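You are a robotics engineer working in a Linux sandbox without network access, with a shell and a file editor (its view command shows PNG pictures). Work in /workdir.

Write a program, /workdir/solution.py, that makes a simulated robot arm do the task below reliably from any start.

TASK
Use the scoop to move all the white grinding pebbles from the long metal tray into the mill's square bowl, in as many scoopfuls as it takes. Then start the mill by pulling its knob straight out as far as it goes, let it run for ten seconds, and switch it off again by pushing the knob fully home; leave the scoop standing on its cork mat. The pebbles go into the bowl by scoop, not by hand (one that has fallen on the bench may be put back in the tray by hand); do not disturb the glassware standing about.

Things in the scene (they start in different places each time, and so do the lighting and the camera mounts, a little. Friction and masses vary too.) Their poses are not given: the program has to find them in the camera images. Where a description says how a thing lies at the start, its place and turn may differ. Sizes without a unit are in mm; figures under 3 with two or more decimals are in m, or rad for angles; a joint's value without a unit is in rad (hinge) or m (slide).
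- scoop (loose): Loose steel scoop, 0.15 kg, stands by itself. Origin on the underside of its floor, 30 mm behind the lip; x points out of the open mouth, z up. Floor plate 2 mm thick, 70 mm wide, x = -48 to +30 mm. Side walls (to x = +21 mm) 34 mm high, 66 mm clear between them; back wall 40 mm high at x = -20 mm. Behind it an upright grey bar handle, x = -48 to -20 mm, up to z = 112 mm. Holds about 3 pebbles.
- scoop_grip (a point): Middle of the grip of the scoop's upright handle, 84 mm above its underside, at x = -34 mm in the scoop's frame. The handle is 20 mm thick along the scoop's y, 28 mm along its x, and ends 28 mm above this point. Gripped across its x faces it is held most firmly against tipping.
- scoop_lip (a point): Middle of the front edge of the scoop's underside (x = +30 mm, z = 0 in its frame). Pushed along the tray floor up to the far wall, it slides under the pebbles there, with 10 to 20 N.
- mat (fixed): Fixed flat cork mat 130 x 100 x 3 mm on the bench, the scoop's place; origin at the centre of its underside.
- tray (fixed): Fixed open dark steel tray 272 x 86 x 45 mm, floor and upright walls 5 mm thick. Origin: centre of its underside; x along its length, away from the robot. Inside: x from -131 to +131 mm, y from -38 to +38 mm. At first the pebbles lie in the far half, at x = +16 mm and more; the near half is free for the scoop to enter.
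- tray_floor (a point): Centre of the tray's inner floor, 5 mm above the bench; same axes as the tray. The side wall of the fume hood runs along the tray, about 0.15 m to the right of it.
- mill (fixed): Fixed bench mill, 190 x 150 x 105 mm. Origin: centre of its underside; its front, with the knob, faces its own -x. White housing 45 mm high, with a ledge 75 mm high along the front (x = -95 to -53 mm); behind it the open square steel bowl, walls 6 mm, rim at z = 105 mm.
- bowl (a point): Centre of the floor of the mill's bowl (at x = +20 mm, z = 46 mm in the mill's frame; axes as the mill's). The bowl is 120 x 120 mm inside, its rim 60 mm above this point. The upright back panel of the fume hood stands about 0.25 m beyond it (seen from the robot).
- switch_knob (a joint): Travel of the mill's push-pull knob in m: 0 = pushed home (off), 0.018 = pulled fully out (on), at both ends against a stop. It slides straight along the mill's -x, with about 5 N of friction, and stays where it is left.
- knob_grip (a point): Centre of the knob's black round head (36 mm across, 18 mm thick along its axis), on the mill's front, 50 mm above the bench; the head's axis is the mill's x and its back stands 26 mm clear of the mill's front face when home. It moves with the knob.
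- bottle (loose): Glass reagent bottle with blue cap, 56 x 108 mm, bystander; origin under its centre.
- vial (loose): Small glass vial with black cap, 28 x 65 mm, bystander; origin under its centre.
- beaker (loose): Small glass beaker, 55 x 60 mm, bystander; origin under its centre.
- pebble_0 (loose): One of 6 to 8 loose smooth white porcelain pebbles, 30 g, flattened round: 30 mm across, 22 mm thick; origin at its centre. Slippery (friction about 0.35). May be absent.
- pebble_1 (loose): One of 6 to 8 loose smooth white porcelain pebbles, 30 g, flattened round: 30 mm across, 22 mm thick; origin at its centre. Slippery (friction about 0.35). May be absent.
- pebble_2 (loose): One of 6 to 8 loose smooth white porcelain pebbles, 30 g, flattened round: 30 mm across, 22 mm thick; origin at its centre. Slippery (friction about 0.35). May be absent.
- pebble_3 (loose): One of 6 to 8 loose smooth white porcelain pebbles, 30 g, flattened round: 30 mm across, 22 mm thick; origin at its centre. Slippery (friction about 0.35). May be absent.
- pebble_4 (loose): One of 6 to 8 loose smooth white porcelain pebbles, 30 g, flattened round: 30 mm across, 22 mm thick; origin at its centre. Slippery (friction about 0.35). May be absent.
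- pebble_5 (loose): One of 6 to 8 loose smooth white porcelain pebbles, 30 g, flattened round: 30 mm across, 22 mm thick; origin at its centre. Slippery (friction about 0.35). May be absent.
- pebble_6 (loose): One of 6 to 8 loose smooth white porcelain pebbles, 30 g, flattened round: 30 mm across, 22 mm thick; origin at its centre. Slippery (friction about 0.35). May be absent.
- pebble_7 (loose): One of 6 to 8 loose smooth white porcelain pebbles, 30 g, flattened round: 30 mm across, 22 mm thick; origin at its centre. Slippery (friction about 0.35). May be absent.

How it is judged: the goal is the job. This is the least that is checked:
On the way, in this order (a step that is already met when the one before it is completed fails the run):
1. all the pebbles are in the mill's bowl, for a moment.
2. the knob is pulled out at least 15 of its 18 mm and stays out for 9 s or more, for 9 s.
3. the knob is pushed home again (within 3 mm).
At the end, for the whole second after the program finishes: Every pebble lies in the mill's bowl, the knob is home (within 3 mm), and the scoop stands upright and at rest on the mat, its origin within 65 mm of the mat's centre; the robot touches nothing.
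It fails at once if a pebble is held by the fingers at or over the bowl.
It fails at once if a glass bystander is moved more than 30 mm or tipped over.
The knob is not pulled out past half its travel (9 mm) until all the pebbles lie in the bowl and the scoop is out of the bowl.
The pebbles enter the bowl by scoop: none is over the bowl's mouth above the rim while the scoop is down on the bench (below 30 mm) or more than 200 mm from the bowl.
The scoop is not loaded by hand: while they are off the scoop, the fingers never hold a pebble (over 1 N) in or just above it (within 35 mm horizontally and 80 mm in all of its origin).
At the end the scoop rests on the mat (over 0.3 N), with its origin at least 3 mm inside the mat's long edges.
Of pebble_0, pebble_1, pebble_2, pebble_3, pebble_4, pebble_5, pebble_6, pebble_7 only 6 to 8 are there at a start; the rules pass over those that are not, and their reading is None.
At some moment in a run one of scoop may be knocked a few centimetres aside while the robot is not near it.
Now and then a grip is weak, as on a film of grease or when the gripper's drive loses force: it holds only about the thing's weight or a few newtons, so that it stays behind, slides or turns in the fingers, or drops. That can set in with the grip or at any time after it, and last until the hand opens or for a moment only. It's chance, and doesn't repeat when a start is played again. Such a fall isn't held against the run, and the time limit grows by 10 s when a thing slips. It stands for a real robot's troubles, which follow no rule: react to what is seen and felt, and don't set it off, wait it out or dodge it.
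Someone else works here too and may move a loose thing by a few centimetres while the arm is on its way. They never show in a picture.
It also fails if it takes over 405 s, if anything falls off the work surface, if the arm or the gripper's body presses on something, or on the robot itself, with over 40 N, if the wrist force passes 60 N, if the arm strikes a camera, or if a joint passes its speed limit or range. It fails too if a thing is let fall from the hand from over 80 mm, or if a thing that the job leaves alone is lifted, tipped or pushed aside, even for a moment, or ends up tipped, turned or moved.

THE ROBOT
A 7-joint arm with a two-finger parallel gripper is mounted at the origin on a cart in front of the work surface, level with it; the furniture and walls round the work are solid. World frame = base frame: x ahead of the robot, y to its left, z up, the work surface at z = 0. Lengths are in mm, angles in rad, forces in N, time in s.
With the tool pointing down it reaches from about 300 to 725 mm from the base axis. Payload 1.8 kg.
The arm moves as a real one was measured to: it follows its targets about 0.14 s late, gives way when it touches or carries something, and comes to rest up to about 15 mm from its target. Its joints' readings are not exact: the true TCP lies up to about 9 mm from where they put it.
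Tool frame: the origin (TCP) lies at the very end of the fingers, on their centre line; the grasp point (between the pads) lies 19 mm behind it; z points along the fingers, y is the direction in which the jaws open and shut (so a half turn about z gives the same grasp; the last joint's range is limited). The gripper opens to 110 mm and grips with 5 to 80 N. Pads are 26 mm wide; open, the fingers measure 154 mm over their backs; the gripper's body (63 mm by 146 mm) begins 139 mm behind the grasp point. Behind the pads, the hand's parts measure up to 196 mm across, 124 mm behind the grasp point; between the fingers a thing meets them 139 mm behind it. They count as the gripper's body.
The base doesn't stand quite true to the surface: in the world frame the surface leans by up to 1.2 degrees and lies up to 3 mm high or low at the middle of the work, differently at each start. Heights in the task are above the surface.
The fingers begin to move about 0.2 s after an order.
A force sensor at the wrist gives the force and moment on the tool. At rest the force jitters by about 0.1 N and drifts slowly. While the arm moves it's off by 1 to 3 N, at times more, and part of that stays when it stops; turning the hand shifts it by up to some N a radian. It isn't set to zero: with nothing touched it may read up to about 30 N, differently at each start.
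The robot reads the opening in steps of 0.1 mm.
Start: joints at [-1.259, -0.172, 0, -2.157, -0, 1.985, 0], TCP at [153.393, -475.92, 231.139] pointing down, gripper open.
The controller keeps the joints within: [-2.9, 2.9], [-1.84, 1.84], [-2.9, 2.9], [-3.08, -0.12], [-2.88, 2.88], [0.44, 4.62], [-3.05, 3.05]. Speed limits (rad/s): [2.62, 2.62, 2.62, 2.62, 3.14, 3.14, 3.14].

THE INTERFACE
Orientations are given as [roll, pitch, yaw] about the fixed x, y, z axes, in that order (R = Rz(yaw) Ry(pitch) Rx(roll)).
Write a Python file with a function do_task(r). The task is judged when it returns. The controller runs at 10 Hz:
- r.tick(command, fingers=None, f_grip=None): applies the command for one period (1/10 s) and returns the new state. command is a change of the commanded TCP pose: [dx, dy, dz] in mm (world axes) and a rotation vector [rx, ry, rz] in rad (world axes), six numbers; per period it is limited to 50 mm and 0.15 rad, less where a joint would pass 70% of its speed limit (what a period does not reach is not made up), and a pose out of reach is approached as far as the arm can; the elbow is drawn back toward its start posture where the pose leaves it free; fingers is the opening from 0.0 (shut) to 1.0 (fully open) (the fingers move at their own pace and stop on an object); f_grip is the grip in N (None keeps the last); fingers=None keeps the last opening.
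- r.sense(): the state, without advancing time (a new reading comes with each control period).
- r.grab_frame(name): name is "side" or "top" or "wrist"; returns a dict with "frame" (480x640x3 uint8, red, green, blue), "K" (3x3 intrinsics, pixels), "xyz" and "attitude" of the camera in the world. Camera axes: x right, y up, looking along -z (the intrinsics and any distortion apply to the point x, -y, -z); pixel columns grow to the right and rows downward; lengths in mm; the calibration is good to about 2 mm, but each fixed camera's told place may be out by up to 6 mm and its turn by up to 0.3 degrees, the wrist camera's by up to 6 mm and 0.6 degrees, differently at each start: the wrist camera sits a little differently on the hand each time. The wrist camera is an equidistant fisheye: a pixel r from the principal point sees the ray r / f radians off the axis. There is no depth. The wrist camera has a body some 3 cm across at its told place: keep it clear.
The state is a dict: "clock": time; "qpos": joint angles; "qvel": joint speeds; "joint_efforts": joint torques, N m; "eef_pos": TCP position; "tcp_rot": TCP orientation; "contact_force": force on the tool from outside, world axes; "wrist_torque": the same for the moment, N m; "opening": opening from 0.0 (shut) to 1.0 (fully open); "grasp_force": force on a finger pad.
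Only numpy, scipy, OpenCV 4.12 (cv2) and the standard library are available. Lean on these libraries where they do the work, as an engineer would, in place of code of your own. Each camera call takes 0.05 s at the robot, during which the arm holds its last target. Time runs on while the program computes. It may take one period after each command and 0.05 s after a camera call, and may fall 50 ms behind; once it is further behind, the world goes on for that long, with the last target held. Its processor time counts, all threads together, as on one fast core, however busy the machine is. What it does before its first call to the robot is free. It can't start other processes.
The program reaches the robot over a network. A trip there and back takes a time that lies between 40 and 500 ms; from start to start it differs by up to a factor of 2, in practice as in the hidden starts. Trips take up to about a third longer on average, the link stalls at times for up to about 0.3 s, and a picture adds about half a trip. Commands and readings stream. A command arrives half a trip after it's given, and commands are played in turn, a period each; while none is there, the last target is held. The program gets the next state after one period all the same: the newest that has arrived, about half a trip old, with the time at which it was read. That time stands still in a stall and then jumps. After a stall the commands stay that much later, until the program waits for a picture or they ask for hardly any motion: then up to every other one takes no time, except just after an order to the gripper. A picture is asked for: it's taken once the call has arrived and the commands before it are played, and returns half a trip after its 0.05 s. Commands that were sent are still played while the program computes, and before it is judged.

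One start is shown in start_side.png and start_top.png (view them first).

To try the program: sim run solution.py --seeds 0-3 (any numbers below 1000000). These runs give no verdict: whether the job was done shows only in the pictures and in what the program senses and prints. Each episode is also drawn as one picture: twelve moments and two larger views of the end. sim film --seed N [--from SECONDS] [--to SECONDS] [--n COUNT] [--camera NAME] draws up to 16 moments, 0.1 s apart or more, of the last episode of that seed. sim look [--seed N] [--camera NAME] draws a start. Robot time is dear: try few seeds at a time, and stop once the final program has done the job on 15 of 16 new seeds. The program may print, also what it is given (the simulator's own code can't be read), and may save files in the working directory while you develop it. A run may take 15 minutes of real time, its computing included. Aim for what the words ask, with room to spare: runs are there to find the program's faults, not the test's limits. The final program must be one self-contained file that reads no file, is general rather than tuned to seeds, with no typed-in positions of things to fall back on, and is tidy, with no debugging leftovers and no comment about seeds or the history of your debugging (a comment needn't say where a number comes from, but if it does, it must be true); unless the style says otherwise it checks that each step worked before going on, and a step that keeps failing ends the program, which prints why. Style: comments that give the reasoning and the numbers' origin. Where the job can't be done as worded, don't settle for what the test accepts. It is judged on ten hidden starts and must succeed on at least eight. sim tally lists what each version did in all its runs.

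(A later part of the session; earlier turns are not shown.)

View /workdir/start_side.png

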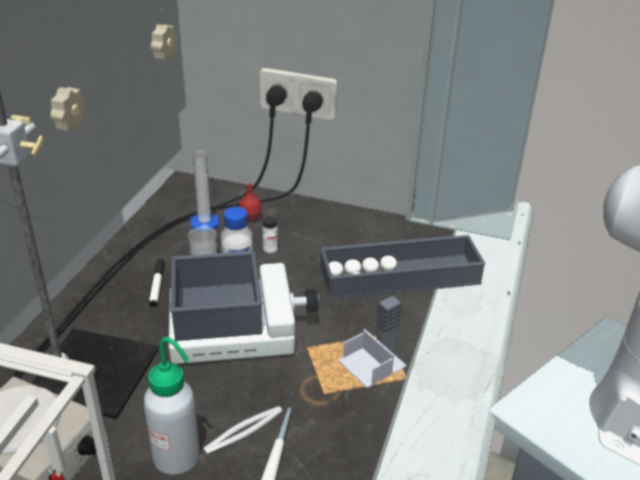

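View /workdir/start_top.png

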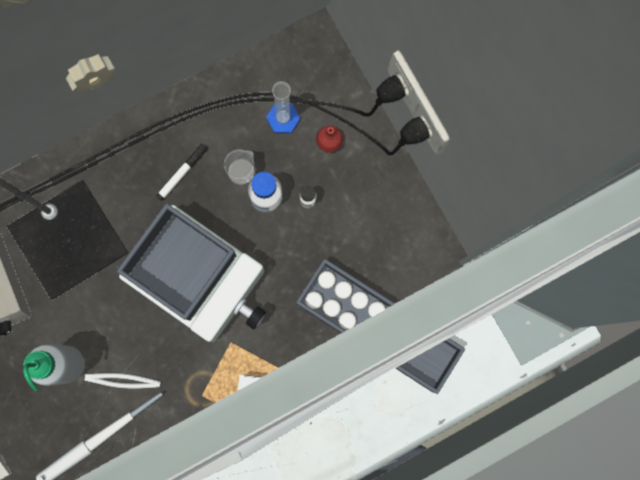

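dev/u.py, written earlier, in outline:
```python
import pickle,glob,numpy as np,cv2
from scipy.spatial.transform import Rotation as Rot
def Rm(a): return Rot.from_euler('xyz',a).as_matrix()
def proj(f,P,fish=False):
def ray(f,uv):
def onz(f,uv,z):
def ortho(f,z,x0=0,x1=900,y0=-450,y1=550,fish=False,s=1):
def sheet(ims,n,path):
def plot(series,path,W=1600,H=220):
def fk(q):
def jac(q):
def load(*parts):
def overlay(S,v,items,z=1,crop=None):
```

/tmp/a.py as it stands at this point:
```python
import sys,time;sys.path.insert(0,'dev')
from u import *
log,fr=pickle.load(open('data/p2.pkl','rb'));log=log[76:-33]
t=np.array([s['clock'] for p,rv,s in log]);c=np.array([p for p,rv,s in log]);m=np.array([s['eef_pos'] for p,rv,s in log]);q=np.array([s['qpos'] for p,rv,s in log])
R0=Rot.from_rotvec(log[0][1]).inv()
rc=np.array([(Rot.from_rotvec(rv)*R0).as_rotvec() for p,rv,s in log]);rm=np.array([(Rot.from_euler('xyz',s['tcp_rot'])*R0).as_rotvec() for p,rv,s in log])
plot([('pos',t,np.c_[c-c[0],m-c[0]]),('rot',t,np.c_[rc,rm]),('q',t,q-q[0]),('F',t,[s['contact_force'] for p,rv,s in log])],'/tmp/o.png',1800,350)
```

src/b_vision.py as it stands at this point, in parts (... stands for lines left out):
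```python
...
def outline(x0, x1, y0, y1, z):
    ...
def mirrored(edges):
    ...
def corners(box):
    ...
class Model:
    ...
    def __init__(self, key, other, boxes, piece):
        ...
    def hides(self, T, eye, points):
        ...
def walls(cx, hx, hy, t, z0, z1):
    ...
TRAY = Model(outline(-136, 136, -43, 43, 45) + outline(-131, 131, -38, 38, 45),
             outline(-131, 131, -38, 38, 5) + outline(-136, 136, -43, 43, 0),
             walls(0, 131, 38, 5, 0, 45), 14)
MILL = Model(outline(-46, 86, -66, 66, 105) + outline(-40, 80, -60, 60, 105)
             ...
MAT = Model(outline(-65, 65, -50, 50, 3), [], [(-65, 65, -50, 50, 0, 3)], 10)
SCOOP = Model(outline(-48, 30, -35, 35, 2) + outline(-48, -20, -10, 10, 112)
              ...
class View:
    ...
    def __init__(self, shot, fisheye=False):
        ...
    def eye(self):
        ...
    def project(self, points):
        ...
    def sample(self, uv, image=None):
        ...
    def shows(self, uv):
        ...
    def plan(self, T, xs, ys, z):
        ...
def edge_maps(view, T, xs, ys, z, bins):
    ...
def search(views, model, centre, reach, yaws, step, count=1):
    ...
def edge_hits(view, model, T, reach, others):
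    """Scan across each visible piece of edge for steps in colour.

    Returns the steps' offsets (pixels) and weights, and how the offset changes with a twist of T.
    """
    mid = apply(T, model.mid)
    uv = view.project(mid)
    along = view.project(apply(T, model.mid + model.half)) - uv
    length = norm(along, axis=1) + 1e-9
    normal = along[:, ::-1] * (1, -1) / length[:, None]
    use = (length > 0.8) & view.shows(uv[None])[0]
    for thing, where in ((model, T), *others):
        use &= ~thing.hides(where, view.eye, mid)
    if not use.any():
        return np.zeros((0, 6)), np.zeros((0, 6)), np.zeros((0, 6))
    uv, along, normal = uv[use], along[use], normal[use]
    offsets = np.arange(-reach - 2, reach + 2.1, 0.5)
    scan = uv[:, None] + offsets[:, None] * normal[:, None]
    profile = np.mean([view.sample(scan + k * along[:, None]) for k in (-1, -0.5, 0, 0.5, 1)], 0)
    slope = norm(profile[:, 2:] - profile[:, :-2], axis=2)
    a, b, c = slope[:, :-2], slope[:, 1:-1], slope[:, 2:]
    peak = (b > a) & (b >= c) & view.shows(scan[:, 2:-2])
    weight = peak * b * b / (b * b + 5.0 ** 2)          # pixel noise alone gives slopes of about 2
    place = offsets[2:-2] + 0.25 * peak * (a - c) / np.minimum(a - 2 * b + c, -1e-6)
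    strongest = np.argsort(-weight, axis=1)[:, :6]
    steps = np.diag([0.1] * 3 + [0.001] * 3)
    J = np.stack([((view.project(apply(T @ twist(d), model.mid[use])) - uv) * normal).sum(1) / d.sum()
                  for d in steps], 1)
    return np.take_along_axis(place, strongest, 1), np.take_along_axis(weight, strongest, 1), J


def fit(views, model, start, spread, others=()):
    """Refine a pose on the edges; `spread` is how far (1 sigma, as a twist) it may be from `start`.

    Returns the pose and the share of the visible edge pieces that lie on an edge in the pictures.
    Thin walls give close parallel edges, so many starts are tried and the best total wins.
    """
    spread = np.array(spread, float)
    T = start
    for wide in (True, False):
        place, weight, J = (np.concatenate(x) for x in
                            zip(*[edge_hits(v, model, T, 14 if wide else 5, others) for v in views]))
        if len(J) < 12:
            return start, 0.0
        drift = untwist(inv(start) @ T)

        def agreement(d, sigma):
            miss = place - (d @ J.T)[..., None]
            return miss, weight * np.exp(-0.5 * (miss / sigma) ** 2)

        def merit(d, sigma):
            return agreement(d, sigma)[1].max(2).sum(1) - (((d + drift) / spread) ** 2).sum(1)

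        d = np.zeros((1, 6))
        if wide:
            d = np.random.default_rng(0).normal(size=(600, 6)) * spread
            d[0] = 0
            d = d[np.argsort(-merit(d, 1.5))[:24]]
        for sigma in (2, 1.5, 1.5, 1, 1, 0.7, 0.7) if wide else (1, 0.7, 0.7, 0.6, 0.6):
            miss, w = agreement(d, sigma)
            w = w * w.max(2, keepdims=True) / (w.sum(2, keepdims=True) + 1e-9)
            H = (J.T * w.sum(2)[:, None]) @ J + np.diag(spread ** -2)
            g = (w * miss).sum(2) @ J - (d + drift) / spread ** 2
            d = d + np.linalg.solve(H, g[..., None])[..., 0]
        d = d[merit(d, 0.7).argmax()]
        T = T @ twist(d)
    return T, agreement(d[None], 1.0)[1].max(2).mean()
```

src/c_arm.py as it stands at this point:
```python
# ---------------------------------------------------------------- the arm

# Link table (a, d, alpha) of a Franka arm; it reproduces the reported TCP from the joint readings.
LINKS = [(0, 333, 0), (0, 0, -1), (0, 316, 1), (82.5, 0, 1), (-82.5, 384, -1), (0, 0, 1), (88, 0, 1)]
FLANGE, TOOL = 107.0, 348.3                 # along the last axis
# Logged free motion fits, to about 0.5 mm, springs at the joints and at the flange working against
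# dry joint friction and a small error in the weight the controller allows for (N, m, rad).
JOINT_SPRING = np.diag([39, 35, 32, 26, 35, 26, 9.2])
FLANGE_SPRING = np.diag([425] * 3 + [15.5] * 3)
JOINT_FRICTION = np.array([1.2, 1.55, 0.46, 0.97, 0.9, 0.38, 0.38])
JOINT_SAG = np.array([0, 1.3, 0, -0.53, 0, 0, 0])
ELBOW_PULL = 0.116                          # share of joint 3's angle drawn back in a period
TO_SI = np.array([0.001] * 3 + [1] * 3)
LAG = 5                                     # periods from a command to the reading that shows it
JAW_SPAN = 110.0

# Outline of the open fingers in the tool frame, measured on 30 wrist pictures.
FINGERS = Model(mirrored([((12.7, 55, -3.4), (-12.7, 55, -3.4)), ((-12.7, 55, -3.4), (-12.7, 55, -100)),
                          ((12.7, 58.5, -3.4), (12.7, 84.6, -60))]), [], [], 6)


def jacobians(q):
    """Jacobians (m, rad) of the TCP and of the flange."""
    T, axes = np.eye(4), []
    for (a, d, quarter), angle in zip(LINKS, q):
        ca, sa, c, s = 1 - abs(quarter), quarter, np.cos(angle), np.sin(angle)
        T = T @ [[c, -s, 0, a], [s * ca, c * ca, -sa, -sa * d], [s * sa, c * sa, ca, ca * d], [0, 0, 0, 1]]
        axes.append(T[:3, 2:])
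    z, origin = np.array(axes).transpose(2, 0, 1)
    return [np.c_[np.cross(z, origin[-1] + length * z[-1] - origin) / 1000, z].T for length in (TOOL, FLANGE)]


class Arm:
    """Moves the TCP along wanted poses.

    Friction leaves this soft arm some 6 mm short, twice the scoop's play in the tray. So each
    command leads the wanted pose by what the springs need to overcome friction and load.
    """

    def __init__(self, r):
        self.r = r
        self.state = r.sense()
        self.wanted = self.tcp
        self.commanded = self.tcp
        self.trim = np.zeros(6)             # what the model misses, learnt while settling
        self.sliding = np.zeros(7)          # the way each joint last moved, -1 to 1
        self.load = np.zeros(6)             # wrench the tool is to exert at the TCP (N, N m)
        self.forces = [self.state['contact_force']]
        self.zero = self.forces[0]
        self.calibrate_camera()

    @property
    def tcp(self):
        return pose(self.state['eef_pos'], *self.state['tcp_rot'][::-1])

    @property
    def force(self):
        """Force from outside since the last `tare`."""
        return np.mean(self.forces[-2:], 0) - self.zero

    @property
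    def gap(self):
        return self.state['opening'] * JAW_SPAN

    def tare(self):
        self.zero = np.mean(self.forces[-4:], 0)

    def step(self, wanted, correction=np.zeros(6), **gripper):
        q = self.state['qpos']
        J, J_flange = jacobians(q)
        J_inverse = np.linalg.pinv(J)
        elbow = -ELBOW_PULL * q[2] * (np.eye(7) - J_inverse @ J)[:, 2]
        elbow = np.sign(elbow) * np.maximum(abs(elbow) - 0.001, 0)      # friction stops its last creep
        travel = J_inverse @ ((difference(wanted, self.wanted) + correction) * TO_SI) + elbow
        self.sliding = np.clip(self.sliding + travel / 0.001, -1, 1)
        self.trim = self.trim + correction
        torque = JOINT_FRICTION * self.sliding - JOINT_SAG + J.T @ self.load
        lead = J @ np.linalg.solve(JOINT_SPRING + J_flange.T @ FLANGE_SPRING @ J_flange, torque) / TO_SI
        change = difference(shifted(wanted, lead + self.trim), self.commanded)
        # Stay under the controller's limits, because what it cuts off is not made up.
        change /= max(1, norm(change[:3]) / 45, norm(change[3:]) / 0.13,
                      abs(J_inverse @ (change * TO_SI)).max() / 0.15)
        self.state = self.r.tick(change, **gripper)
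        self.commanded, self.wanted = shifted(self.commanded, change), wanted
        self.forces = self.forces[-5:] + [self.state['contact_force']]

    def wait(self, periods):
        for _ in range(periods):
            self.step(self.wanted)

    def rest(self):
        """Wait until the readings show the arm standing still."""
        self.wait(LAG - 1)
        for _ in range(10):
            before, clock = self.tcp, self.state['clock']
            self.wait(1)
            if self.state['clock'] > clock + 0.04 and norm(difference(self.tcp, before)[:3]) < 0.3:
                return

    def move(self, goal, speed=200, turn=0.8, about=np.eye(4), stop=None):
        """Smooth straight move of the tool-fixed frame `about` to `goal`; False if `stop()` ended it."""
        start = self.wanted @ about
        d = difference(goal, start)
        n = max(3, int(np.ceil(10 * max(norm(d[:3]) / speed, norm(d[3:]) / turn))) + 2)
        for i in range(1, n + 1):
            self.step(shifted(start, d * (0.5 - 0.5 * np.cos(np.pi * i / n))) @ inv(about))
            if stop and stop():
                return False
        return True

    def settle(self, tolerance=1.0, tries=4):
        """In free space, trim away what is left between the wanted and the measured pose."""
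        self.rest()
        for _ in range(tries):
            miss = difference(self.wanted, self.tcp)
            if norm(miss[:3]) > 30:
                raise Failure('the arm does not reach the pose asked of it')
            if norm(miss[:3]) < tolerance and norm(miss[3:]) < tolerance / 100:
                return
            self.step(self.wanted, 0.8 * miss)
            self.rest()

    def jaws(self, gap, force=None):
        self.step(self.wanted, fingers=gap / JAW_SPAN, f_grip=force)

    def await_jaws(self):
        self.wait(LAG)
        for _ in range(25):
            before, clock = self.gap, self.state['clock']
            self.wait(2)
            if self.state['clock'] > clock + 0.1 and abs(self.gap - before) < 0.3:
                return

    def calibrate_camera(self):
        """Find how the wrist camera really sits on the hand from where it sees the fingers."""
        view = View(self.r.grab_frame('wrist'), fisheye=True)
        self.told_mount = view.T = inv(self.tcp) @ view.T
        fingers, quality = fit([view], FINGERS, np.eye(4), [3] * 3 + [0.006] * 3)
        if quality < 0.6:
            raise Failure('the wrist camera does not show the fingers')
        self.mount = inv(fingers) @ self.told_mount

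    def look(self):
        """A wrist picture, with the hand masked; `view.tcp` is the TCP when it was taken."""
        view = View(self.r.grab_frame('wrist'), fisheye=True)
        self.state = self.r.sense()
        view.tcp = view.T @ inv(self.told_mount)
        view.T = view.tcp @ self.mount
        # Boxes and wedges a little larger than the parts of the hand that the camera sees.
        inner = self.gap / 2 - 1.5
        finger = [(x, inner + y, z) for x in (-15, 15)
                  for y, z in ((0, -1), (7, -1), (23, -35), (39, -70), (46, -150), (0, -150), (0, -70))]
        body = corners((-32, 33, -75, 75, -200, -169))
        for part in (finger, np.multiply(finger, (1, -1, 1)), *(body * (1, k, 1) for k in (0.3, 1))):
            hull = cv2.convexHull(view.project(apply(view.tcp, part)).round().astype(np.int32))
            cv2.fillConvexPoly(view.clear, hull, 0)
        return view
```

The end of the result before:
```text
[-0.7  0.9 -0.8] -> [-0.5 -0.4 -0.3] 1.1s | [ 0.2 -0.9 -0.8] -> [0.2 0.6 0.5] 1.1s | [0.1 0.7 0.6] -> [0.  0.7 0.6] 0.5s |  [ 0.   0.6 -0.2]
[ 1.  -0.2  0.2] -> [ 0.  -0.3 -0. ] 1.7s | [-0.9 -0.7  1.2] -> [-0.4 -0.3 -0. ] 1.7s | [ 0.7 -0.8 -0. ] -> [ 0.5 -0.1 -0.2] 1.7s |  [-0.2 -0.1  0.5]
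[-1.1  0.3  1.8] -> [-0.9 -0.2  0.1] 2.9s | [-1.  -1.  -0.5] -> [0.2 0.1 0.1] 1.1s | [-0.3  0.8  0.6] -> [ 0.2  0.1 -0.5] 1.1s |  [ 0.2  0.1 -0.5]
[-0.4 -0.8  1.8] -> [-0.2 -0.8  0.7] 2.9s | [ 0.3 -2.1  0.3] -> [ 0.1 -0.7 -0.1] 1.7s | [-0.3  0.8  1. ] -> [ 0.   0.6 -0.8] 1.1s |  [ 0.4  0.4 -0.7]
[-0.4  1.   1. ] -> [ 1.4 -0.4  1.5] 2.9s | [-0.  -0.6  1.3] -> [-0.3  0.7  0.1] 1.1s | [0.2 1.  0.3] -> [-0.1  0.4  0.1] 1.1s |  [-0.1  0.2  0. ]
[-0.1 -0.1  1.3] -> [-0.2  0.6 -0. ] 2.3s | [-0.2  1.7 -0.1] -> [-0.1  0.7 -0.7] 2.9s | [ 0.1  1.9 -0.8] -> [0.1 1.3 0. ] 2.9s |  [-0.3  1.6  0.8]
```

```bash
cd /workdir; cat >> dev/u.py <<'E'
class Replay:
    def __init__(s,f,st): s.f,s.s=f,st
    def sense(s): return s.s
    def grab_frame(s,n): return s.f
def wrist(S,f0,s0):
    r=Replay(f0,s0);a=S.Arm(r)
    def look(f,s): r.f,r.s=f,s;return a.look()
    return look
E
cat > /tmp/a.py <<'E'
import sys,time;sys.path.insert(0,'dev')
from u import *
S=load();ims=[]
D=[pickle.load(open(p,'rb')) for p in sorted(glob.glob('data/p0_*'))]
for p,d,idx in (('p1',D[3],(1,6,7,8)),('p2',D[0],(1,2))):
    log,fr=pickle.load(open(f'data/{p}.pkl','rb'));look=wrist(S,d['wrist'],d['s'])
    W=[look(f,s) for n,f,s in fr if n=='wrist']
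    for i in idx:
        v=W[i];t=time.process_time()
        c=S.search([v],S.SCOOP,(400,160,3),90,np.radians(np.arange(0,360,4)),2,4);t1=time.process_time()
        r=[S.fit([v],S.SCOOP,T,[2,2,4,.01,.01,.03]) for T in c];T,q=max(r,key=lambda x:x[1]);print(sp(S,T),np.round([x[1] for x in r],2),t1-t,time.process_time()-t1)
        ims.append(overlay(S,v,[(S.SCOOP,T)],5,(T[:3,3]+[0,0,30],320)))
        c=S.search([v],S.TRAY,(540,70,0),60,np.radians(np.arange(50,80,1)),2,2)
        r=[S.fit([v],S.TRAY,T,[2,2,4,.01,.01,.01]) for T in c];T2,q=max(r,key=lambda x:x[1]);print('  tray',sp(S,T2),np.round([x[1] for x in r],2))
sheet(ims,3,'/tmp/o.png');cv2.imwrite('/tmp/o2.png',overlay(S,v,[(S.TRAY,T2)],3))
E
python3 /tmp/a.py
```

View /tmp/o.png

View /tmp/o2.png

```text
(407.1 119.2 9.8 | 0.2 -0.0 62.6) [0.87 0.63 0.57 0.44] 0.05054021900000005 0.04069152600000003
  tray (493.9 118.8 0.1 | 0.3 0.3 67.5) [0.34 0.29]
(401.2 118.6 5.2 | 0.2 0.1 62.8) [0.71 0.57 0.63 0.52] 0.10239958000000016 0.07363857799999995
  tray (566.2 98.2 4.5 | 0.6 0.0 67.8) [0.75 0.29]
(401.9 119.6 7.8 | 0.7 0.2 62.3) [0.82 0.63 0.49 0.51] 0.05135123900000016 0.03936969499999998
  tray (566.4 99.0 4.3 | 0.5 -0.1 67.9) [0.74 0.29]
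(401.5 119.6 6.5 | 1.0 0.3 62.7) [0.79 0.48 0.45 0.45] 0.04887721899999997 0.03727854400000008
  tray (566.0 98.8 5.3 | 0.5 0.3 67.7) [0.78 0.35]
(427.8 158.4 12.4 | 0.8 -0.9 41.6) [0.8  0.43 0.48 0.44] 0.10152361899999995 0.06306755499999994
  tray (520.0 53.0 9.0 | -0.9 -0.1 62.6) [0.84 0.33]
(426.9 157.9 6.5 | -0.3 0.2 43.1) [0.68 0.46 0.53 0.65] 0.10106417899999975 0.06393793500000022
  tray (523.0 57.1 9.0 | -0.7 0.0 62.7) [0.65 0.32]
```

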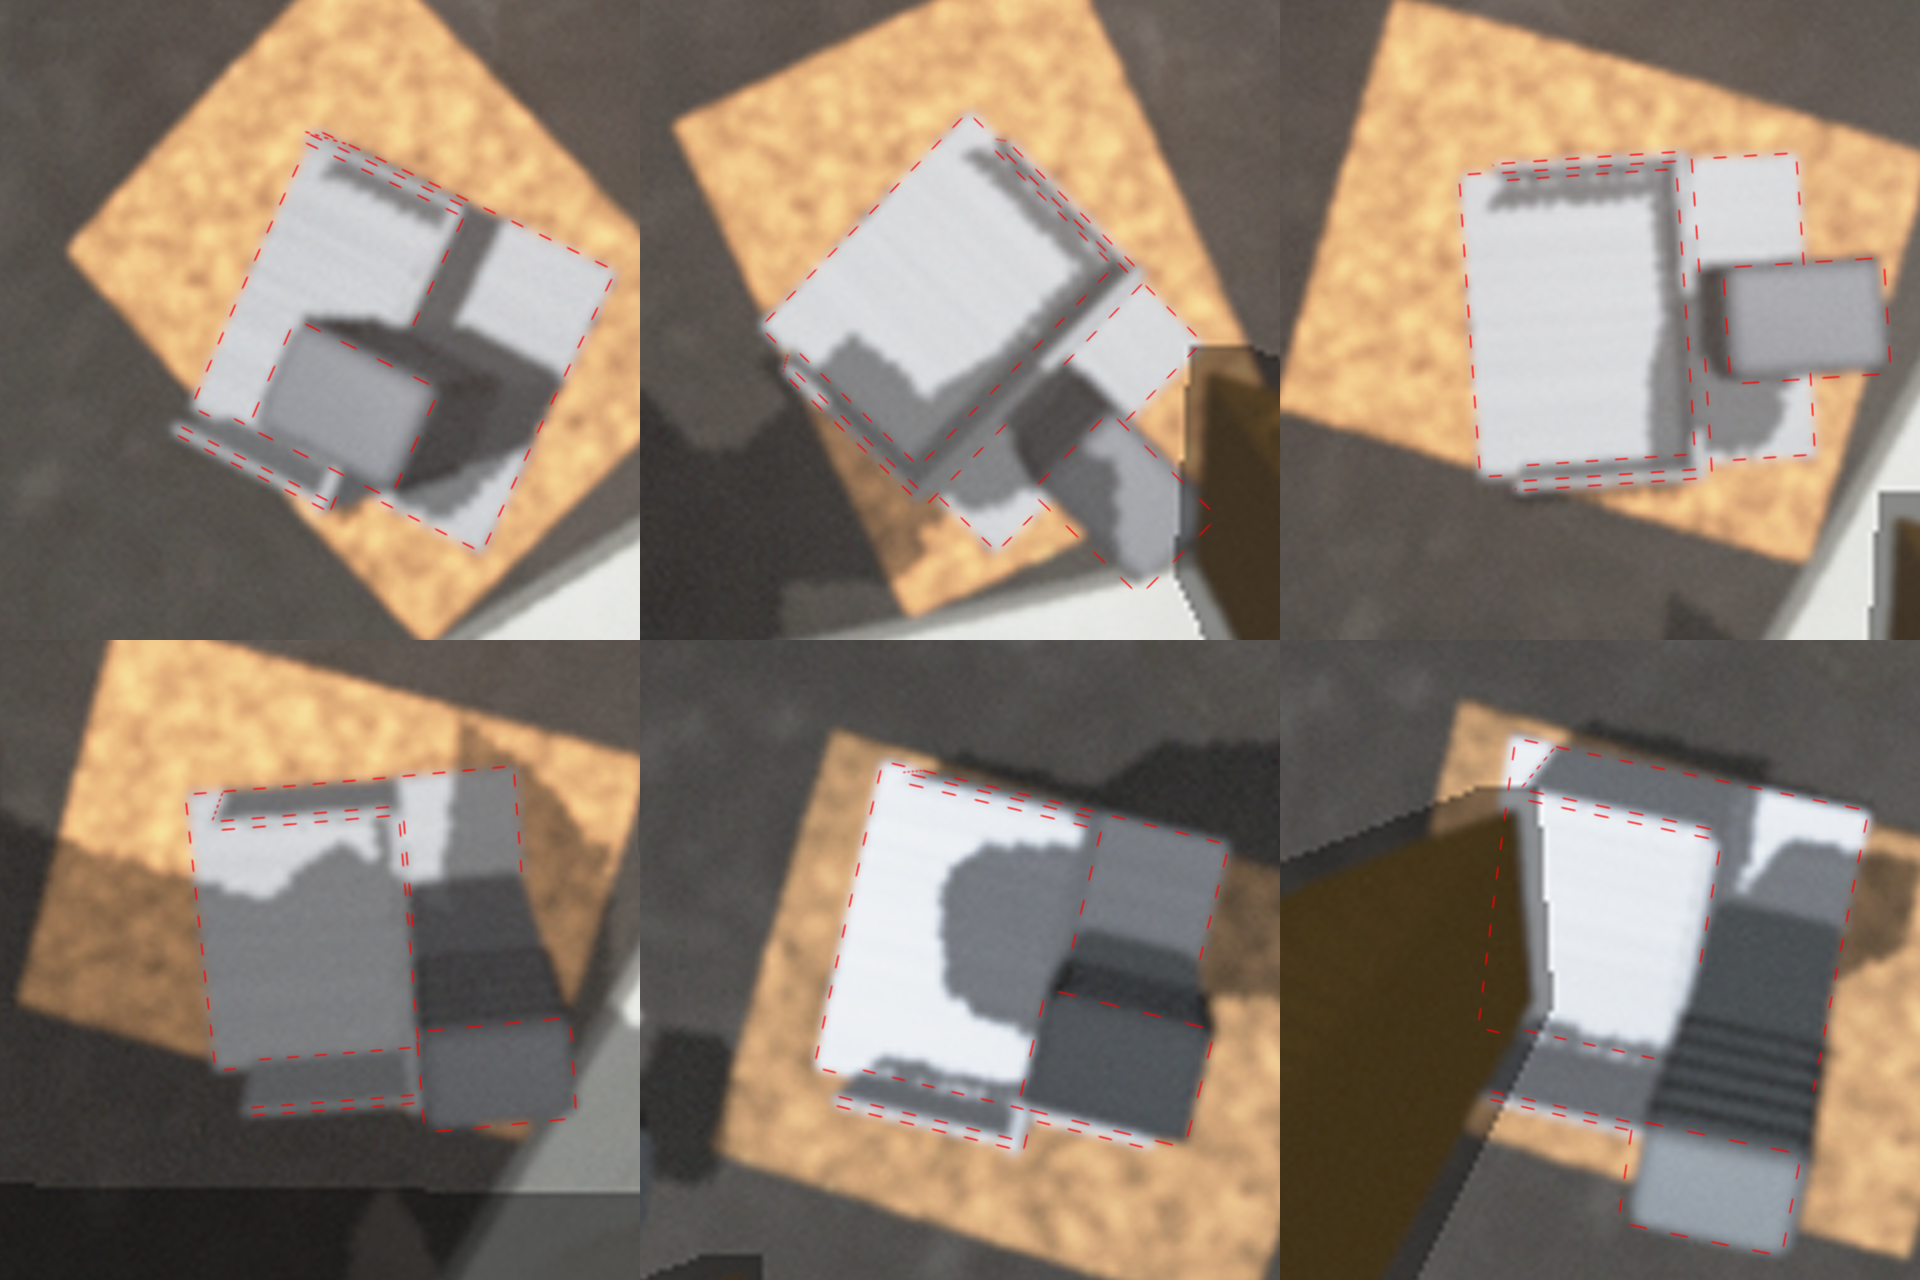

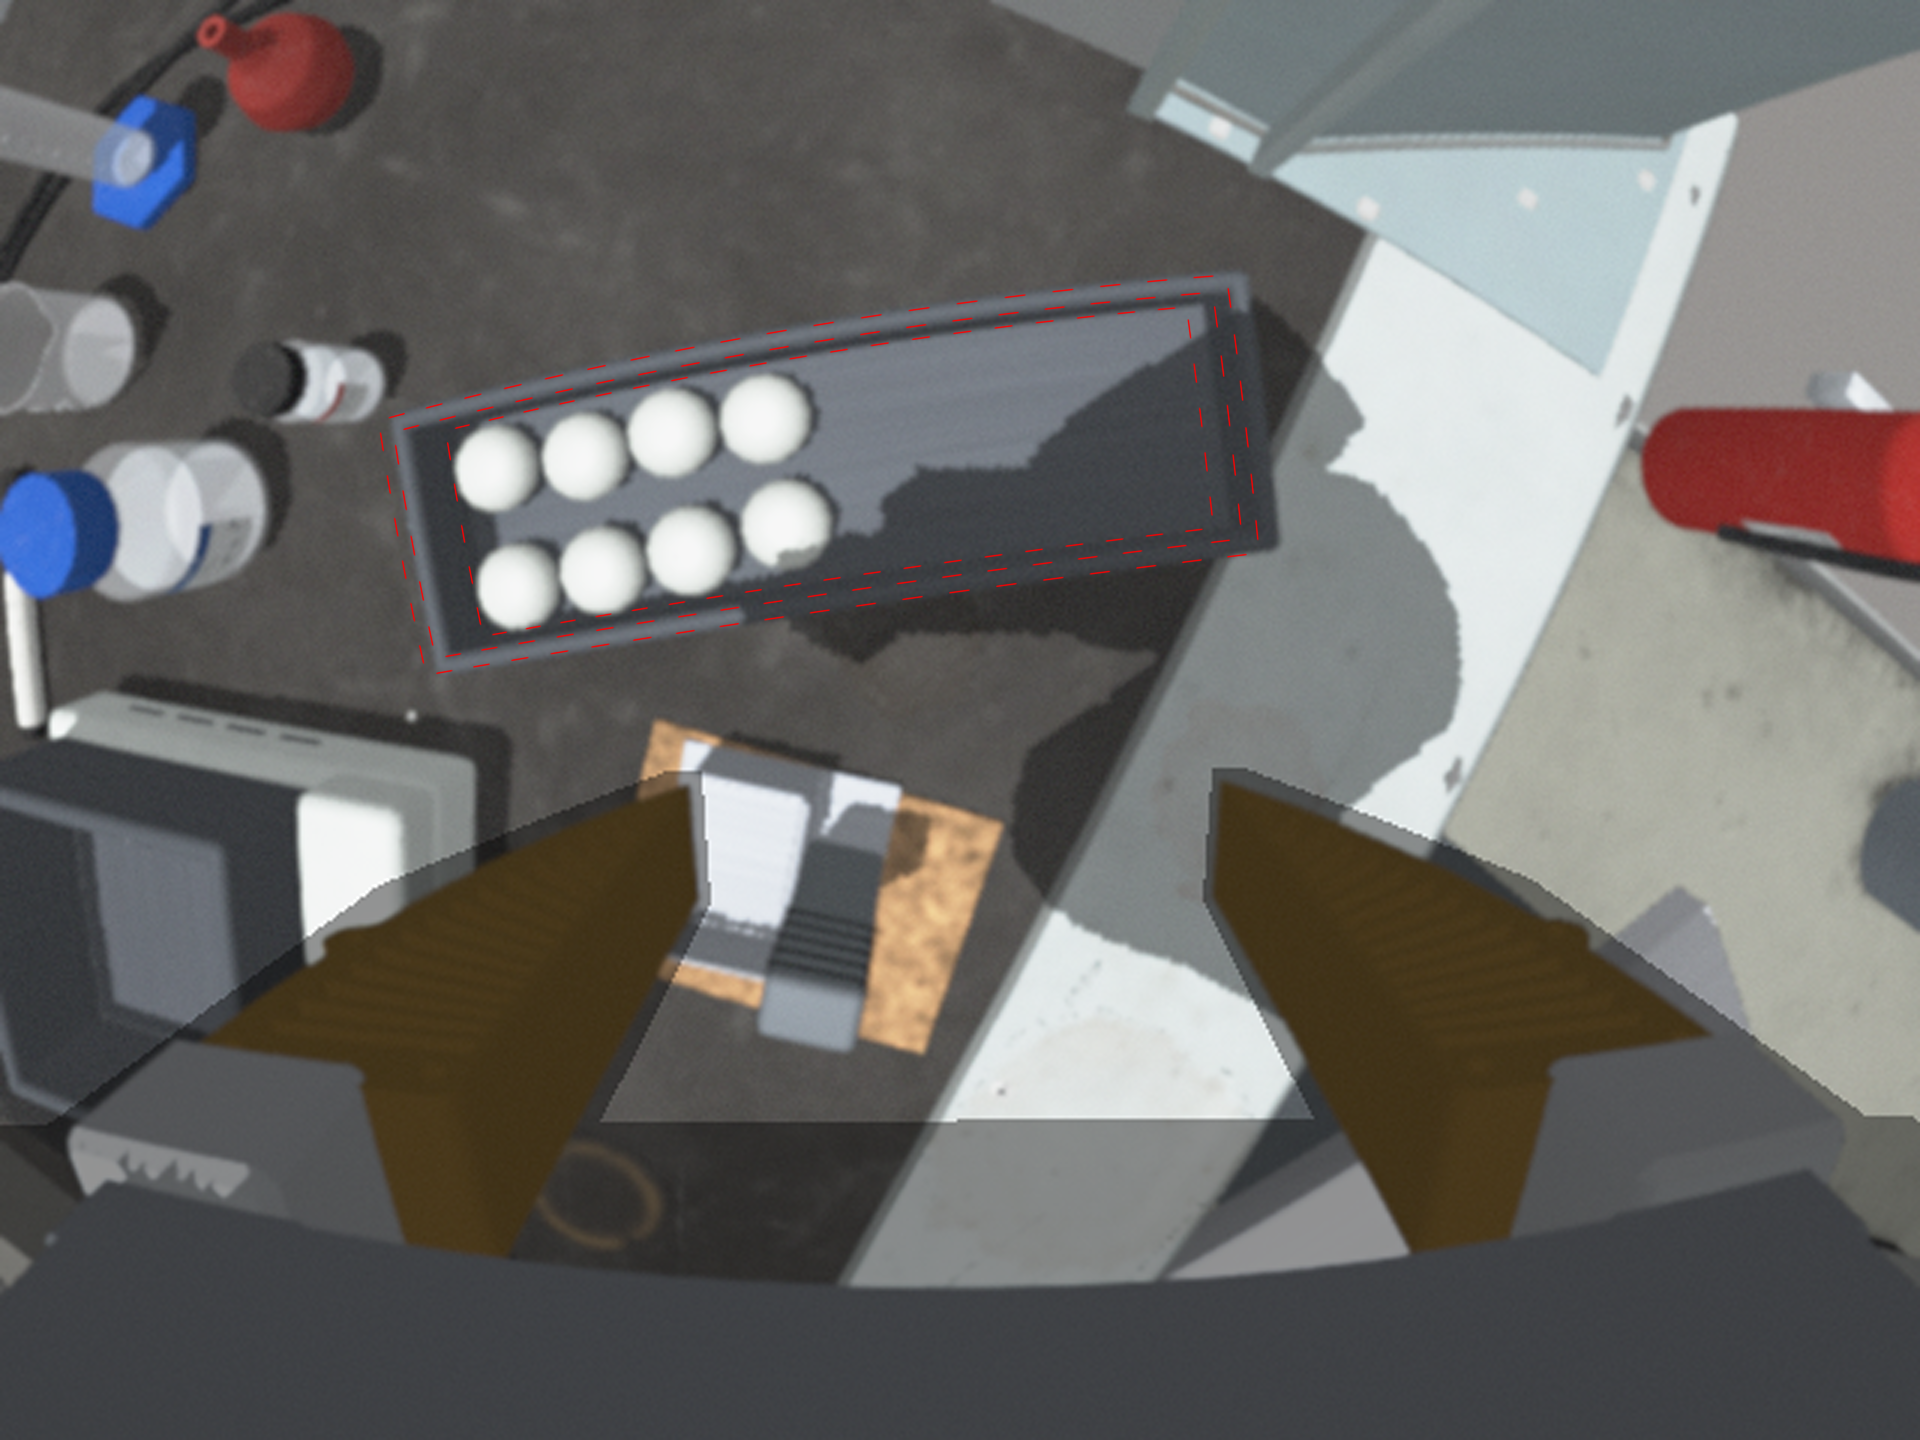

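```bash
cd /workdir; python3 - <<'E'
s=open('src/b_vision.py').read()
a=s.index("    spread = np.array(spread, float)")
s=s[:a]+'''    spread = np.array(spread, float)
    T = start
    scattered = np.random.default_rng(0).normal(size=(600, 6)) * spread
    sideways = np.concatenate([k * np.eye(6)[:3] * spread for k in np.linspace(-3.5, 3.5, 14)])
    for starts in (scattered, sideways, np.zeros((0, 6))):
        place, weight, J = (np.concatenate(x) for x in
                            zip(*[edge_hits(v, model, T, 14, others) for v in views]))
        if len(J) < 12:
            return start, 0.0
        drift = untwist(inv(start) @ T)

        def agreement(d, sigma):
            miss = place - (d @ J.T)[..., None]
            return miss, weight * np.exp(-0.5 * (miss / sigma) ** 2)

        def merit(d, sigma):
            return agreement(d, sigma)[1].max(2).sum(1) - 0.5 * (((d + drift) / spread) ** 2).sum(1)

        d = np.r_[np.zeros((1, 6)), starts[np.argsort(-merit(starts, 1.5))[:32]]]
        for sigma in (1.8, 1.4, 1.0, 1.0, 0.7, 0.7):
            miss, w = agreement(d, sigma)
            w = w * w.max(2, keepdims=True) / (w.sum(2, keepdims=True) + 1e-9)
            H = (J.T * w.sum(2)[:, None]) @ J + np.diag(spread ** -2)
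            g = (w * miss).sum(2) @ J - (d + drift) / spread ** 2
            d = d + np.linalg.solve(H, g[..., None])[..., 0]
        d = d[merit(d, 0.7).argmax()]
        T = T @ twist(d)
    return T, agreement(d[None], 1.0)[1].max(2).mean()


def locate(views, model, centre, reach, yaws, step, spread, others=()):
    """Search, refine the best few finds, and return the best of them with its quality."""
    return max((fit(views, model, T, spread, others) for T in search(views, model, centre, reach, yaws, step, 3)),
               key=lambda result: result[1])


def find_cork(view):
    """Centre of the largest cork-coloured patch on the bench within the arm's reach."""
    xs, ys = np.arange(200, 725, 3.0), np.arange(-500, 500, 3.0)
    hue, saturation, value = cv2.split(cv2.cvtColor(view.plan(np.eye(4), xs, ys, 3)[0], cv2.COLOR_RGB2HSV))
    cork = ((hue > 15) & (hue < 45) & (saturation > 0.35) & (value > 70)).astype(np.uint8)
    cork = cv2.morphologyEx(cork, cv2.MORPH_OPEN, np.ones((3, 3)))      # drops thin stains
    cork = cv2.morphologyEx(cork, cv2.MORPH_CLOSE, np.ones((25, 25)))   # bridges the scoop
    count, _, stats, centres = cv2.connectedComponentsWithStats(cork)
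    if count < 2:
        raise Failure('the cork mat is not in view')
    j, i = centres[1 + stats[1:, cv2.CC_STAT_AREA].argmax()]
    return np.array([xs[0] + 3 * i, ys[0] + 3 * j, 0])


def find_pebbles(view, T, box, z):
    """Centres, in frame T, of the white 30 mm discs on a dark ground within box (x0, x1, y0, y1)."""
    xs, ys = np.arange(box[0] - 30, box[1] + 30.0), np.arange(box[2] - 30, box[3] + 30.0)
    image, valid = view.plan(T, xs, ys, z)
    inside = np.zeros(valid.shape, bool)
    inside[30:-30, 30:-30] = True
    ground = np.percentile(image.min(2)[inside & valid], 20) if (inside & valid).any() else 0
    grey = np.where(valid & inside, image.min(2), ground).astype(np.float32)
    core = cv2.GaussianBlur(grey, (0, 0), 4)
    blob = cv2.GaussianBlur(grey, (0, 0), 6) - cv2.GaussianBlur(grey, (0, 0), 10)
    disc = cv2.getStructuringElement(cv2.MORPH_ELLIPSE, (27, 27))
    peaks = (blob == cv2.dilate(blob, disc)) & (blob > 6) & (core > ground + 45)
    return np.array([(xs[i], ys[j]) for i, j in np.argwhere(peaks)]).reshape(-1, 2)


'''
s=s.replace("weight = peak * b * b / (b * b + 5.0 ** 2)          # pixel noise alone gives slopes of about 2","weight = peak * b * b / (b * b + 3.5 ** 2)          # weak steps may be pixel noise")
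open('src/b_vision.py','w').write(s)
s=open('src/c_arm.py').read()
a=s.index("        body = corners(")
s=s[:a]+'''        body = [(33, y, -169) for y in np.linspace(-75, 75, 21)] + [(33, y, -215) for y in (75, 20, -20, -75)]
        left, right, body = (view.project(apply(view.tcp, part)).round().astype(np.int32)
                             for part in (finger, np.multiply(finger, (1, -1, 1)), body))
        for polygon in (cv2.convexHull(left), cv2.convexHull(right), body):
            cv2.fillPoly(view.clear, [polygon], 0)
        return view


'''
open('src/c_arm.py','w').write(s)
E
cat > src/d_job.py <<'E'
# ---------------------------------------------------------------- the job

GRIP = pose((-34, 0, 65), yaw=-np.pi / 2, roll=np.pi)
LIP, HEEL = pose((30, 0, 0)), pose((-48, 0, 0))
FIXED = [3, 3, 4, 0.01, 0.01, 0.015]


def level(T, z=None):
    return pose((T[0, 3], T[1, 3], T[2, 3] if z is None else z), heading(T))


class Job:
    def __init__(self, r):
        self.r = r
        self.arm = Arm(r)

    def note(self, *a):
        print('%.1f' % self.arm.state['clock'], *[np.round(untwist(x) * [1, 1, 1, 57.3, 57.3, 57.3], 1) if np.shape(x) == (4, 4) else x if isinstance(x, str) else np.round(x, 2) for x in a])

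    def survey(self):
        views = [View(self.r.grab_frame(name)) for name in ('top', 'side')]
        ahead = np.radians(np.arange(-30, 120, 2.5))
        self.tray, q1 = locate(views, TRAY, (500, 100, 0), 300, ahead, 3, FIXED)
        self.mill, q2 = locate(views, MILL, (500, 100, 0), 300, ahead, 3, FIXED)
        self.mat, q3 = locate(views, MAT, find_cork(views[1]), 35, ahead, 2, FIXED)
        self.note('fixed', self.tray, self.mill, self.mat, [q1, q2, q3])

    def enter(self):
        arm = self.arm
        start = arm.tcp
        a0, a1 = np.arctan2(start[1, 3], start[0, 3]), np.arctan2(self.mat[1, 3], self.mat[0, 3])
        yaw = heading(self.tray) - np.pi / 2
        for a in (0.5 - 0.5 * np.cos(np.linspace(0, np.pi, 16)))[1:]:
            arm.step(shifted(start, np.r_[-a * start[:2, 3] * (1 - 340 / norm(start[:2, 3])), -a * 40]))
        for a in (0.5 - 0.5 * np.cos(np.linspace(0, np.pi, 26)))[1:]:
            b = a0 + a * (a1 - a0)
            arm.step(pose((340 * np.cos(b), 340 * np.sin(b), start[2, 3] - 40), heading(start) + a * (yaw - heading(start)), 0, np.pi))

    def run(self):
        arm = self.arm
        self.survey()
        self.enter()
        arm.move(pose(self.mat[:3, 3] + (0, 0, 100), heading(self.tray)) @ pose((10, 25, 0)) @ GRIP)
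        arm.rest()
        v = arm.look()
        self.mat, q = locate([v], MAT, self.mat[:3, 3], 20, heading(self.mat) + np.linspace(-.06, .06, 5), 2, FIXED)
        self.tray, q2 = locate([v], TRAY, self.tray[:3, 3], 25, heading(self.tray) + np.linspace(-.05, .05, 7), 2, FIXED)
        scoop, q3 = locate([v], SCOOP, self.mat[:3, 3] + (0, 0, 3), 80, np.radians(np.arange(0, 360, 4)), 2, [2, 2, 3, .01, .01, .03])
        pebbles = find_pebbles(v, self.tray, (-131, 131, -38, 38), 16)
        self.note('wrist', self.mat, self.tray, scoop, [q, q2, q3], len(pebbles))
        arm.move(shifted(scoop @ GRIP, (0, 0, 70)))
        arm.settle(1.5, 2)
        v = arm.look()
        scoop, q = fit([v], SCOOP, scoop, [2, 2, 2, .01, .01, .02])
        self.note('scoop', scoop, q)
        arm.jaws(70)
        arm.move(scoop @ GRIP, 70)
        arm.settle(1.5, 2)
        v = arm.look()
        self.note('scoop', *fit([v], SCOOP, scoop, [2, 2, 2, .01, .01, .02]))
        arm.jaws(0, 80)
        arm.await_jaws()
        self.note('gap', arm.gap, arm.state['grasp_force'])
        arm.move(shifted(arm.wanted, (0, 0, 75)), 100)
        self.held = inv(GRIP)
        for n in range(4):
            x = min(pebbles[:, 0].min() - 25, 0)
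            entry = pose((x, 0, 70), pitch=0.05)
            arm.move(self.tray @ entry, about=self.held @ LIP)
            for k in range(2):
                arm.settle(1, 2)
                v = arm.look()
                scoop, q = fit([v], SCOOP, v.tcp @ self.held, [1.5, 1.5, 1.5, .01, .02, .015])
                self.held = inv(v.tcp) @ scoop
                self.tray, q2 = fit([v], TRAY, self.tray, [2, 2, 2, .006, .006, .006], [(SCOOP, scoop)])
                self.note('held', self.held @ GRIP, q, 'tray', self.tray, q2, 'rel', inv(self.tray) @ scoop @ LIP)
                entry[2, 3] = 54
                arm.move(self.tray @ entry, 60, about=self.held @ LIP)
                if n:
                    break
            arm.settle(1, 2)
            arm.tare()
            ok = arm.move(self.tray @ pose((x, 0, 2), pitch=0.05), 35, about=self.held @ LIP, stop=lambda: arm.force[2] > 7)
            arm.rest()
            lip = lambda: inv(self.tray) @ arm.tcp @ self.held @ LIP
            self.note('down', ok, lip(), arm.force)
            if lip()[2, 3] > 15:
                return
            goal = min(131, 131 - 30 * (len(pebbles) / 2) + 58)
            push, xr = 0.0, x
            for i in range(120):
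                at = lip()[0, 3]
                if xr - at < 12:
                    xr = min(xr + 2.5, goal)
                if xr - at >= 12 or xr >= goal:
                    push = min(push + 0.5, 20)
                else:
                    push = max(push - 0.5, 0)
                F = self.tray[:3, :3] @ (push, 0, -1.5)
                arm.load = np.r_[F, np.cross(arm.wanted[:3, :3] @ (self.held @ LIP)[:3, 3] / 1000, F)]
                arm.step(self.tray @ pose((xr, 0, 3), pitch=0.05) @ inv(self.held @ LIP))
                if at > goal - 3 or push >= 20:
                    break
            self.note('pushed', goal, push, lip(), self.tray[:3, :3].T @ arm.force)
            arm.look()
            load = arm.load
            at = lip()[0, 3]
            for k in np.linspace(1, 0, 6):
                arm.load = load * k
                arm.step(self.tray @ pose((at + k * (xr - at), 0, 3), pitch=0.05) @ inv(self.held @ LIP))
            arm.move(self.tray @ pose((at - 78, 0, 10), pitch=-0.28), 60, 0.3, about=self.held @ HEEL)
            arm.rest()
            arm.look()
            arm.move(self.tray @ pose((at - 100, 0, 55), pitch=-0.28), 60, 0.3, about=self.held @ HEEL)
            arm.rest()
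            v = arm.look()
            arm.move(self.tray @ pose((at - 100, 0, 125), pitch=-0.28), 120, about=self.held @ HEEL)
            over = lambda y, z, pitch: self.mill @ pose((20, y, z), np.pi / 2, pitch)
            arm.move(over(10, 150, -0.28), 200, about=self.held @ LIP)
            arm.rest()
            v = arm.look()
            self.mill, q = locate([v], MILL, self.mill[:3, 3], 20, heading(self.mill) + np.linspace(-.04, .04, 5), 2, FIXED, [(SCOOP, v.tcp @ self.held)])
            self.note('mill', self.mill, q)
            arm.move(over(10, 122, 0.1), 100, 0.5, about=self.held @ LIP)
            arm.move(over(0, 100, 0.7), 100, 0.4, about=self.held @ LIP)
            arm.rest()
            self.note('poured', arm.state['qpos'], arm.force)
            arm.look()
            arm.move(over(0, 135, 0.3), 100, 0.7, about=self.held @ LIP)
            arm.move(self.tray @ pose((0, 0, 135)), about=self.held @ LIP)
            arm.rest()
            v = arm.look()
            self.r.grab_frame('top')
            pebbles = find_pebbles(v, self.tray, (5, 131, -38, 38), 16)
            self.note('left', pebbles)
            if not len(pebbles) or n == 1:
                break


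def do_task(r):
    Job(r).run()
E
cat > dev/wrap.py <<'E'


import pickle as _pk, traceback as _tb
_inner = do_task
class _Log:
    def __init__(s, r): s.r, s.log, s.fr, s.s0 = r, [], [], r.sense()
    def sense(s): return s.r.sense()
    def tick(s, c, **k):
        st = s.r.tick(c, **k); s.log.append((np.array(c), k, st)); return st
    def grab_frame(s, n):
        f = s.r.grab_frame(n); s.fr.append((n, f, s.r.sense(), len(s.log))); return f
def do_task(r):
    np.set_printoptions(suppress=True, linewidth=200)
    L = _Log(r)
    try: _inner(L)
    except Exception: print(_tb.format_exc())
    k = '%.2f' % [f for n, f, _, _ in L.fr if n == 'top'][0]['xyz'][0]
    print('KEY', k)
    _pk.dump((L.s0, L.log, L.fr), open('data/r_%s.pkl' % k, 'wb'))
E
cat > dev/go.sh <<'E'
#!/bin/bash
cd /workdir; cat src/*.py > solution.py; cat solution.py dev/wrap.py > dev/run.py; sim run dev/run.py --seeds $1
E
chmod +x dev/go.sh; python3 /tmp/a.py; cat > /tmp/b.py <<'E'
import sys,time;sys.path.insert(0,'dev')
from u import *
S=load();ims=[]
for p in sorted(glob.glob('data/p0_*')):
    d=pickle.load(open(p,'rb'));V=[S.View(d['top']),S.View(d['side'])];c=S.find_cork(V[1])
    T,q=S.locate(V,S.MAT,c,35,np.radians(np.arange(-30,120,2.5)),2,S.FIXED);print(c.round(),sp(S,T),round(q,2))
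E
python3 /tmp/b.py
```

```text
(407.1 119.1 9.9 | 0.2 -0.0 62.6) [0.89 0.62 0.59 0.46] 0.05618833200000006 0.07261445700000002
  tray (491.9 119.2 7.6 | 0.7 0.2 67.7) [0.39 0.36]
(401.4 118.6 6.8 | 0.7 0.2 62.7) [0.74 0.6  0.63 0.52] 0.1058192309999999 0.09423079599999995
  tray (566.0 98.3 4.6 | 0.8 0.0 67.8) [0.8  0.33]
(401.8 119.7 6.9 | 0.6 0.2 62.3) [0.83 0.65 0.45 0.53] 0.05437370099999983 0.06765986600000007
  tray (566.2 99.1 4.5 | 0.7 -0.1 67.9) [0.79 0.33]
(401.6 119.6 6.9 | 1.0 0.3 62.6) [0.83 0.5  0.47 0.5 ] 0.05305151100000005 0.06436141399999995
  tray (566.1 98.7 5.1 | 0.5 0.3 67.7) [0.8  0.38]
(427.8 158.3 12.5 | 0.8 -0.9 41.6) [0.81 0.6  0.5  0.45] 0.11164592200000012 0.064352505
  tray (520.0 53.0 9.0 | -1.0 -0.1 62.6) [0.87 0.37]
(427.1 157.6 7.3 | -0.2 0.3 43.2) [0.71 0.49 0.53 0.67] 0.10227705799999987 0.08877684499999994
  tray (520.4 52.2 10.2 | -0.7 -0.1 62.7) [0.77 0.34]
[386. 168.   0.] (399.8 153.5 -10.7 | -0.3 -0.1 37.3) 0.68
[392. 167.   0.] (400.6 153.9 -7.7 | -0.4 -0.3 39.9) 0.59
[397. 141.   0.] (405.3 134.2 -4.3 | -0.5 -0.2 47.4) 0.65
[406. 114.   0.] (401.5 116.4 9.0 | 0.1 0.4 41.4) 0.65
[343. 276.   0.] (344.7 272.7 1.4 | -0.2 -0.2 52.7) 0.74
[386. 200.   0.] (387.1 195.5 3.3 | 0.2 0.2 53.0) 0.78
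[401. 153.   0.] (405.1 151.2 -3.2 | -0.5 0.0 44.7) 0.62
[387. 184.   0.] (397.8 179.6 -1.3 | -0.5 0.1 55.1) 0.65
[394. 216.   0.] (406.0 193.5 -1.8 | -0.5 0.1 55.2) 0.67
[350. 247.   0.] (353.6 243.7 1.2 | -0.4 -0.1 55.5) 0.67
[411. 152.   0.] (412.8 147.3 1.0 | -0.3 -0.2 40.2) 0.71
[373. 167.   0.] (389.6 171.0 6.9 | -0.5 0.0 53.3) 0.53
[315. 274.   0.] (322.1 269.9 -0.7 | -0.5 -0.4 62.1) 0.64
[401. 209.   0.] (401.1 182.3 -5.6 | -0.6 -0.1 43.1) 0.7
[377. 193.   0.] (380.1 189.8 -0.1 | -0.0 -0.4 57.4) 0.61
[395. 165.   0.] (393.2 143.4 -0.0 | -0.6 0.4 50.8) 0.51
[382. 138.   0.] (398.8 137.5 0.1 | -0.3 -0.1 45.1) 0.54
[386. 195.   0.] (392.1 191.4 -0.4 | -0.2 -0.0 59.2) 0.62
[420. 133.   0.] (414.5 125.8 6.0 | -0.0 -0.0 42.3) 0.64
[402. 201.   0.] (406.0 189.4 -2.9 | -0.2 -0.2 40.7) 0.83
[416. 144.   0.] (419.8 127.3 0.2 | 0.1 0.2 47.8) 0.68
[416. 209.   0.] (380.4 188.6 9.0 | -0.3 -0.3 49.0) 0.73
[407. 186.   0.] (381.0 159.4 0.5 | 0.1 0.4 38.4) 0.59
[424. 180.   0.] (436.8 170.2 -7.8 | -0.7 0.1 40.6) 0.72
[438. 182.   0.] (435.3 175.9 1.1 | -0.3 0.1 60.4) 0.59
[386. 248.   0.] (373.3 220.3 5.3 | -0.1 -0.0 69.4) 0.59
[390. 165.   0.] (397.8 159.0 -3.3 | -0.2 -0.1 44.5) 0.66
[377. 154.   0.] (384.9 145.0 -3.6 | -0.2 0.3 38.1) 0.73
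[397. 225.   0.] (398.9 198.5 -2.9 | -0.1 0.2 55.2) 0.66
[403. 117.   0.] (428.4 114.2 -6.5 | -0.2 0.7 50.9) 0.64
```

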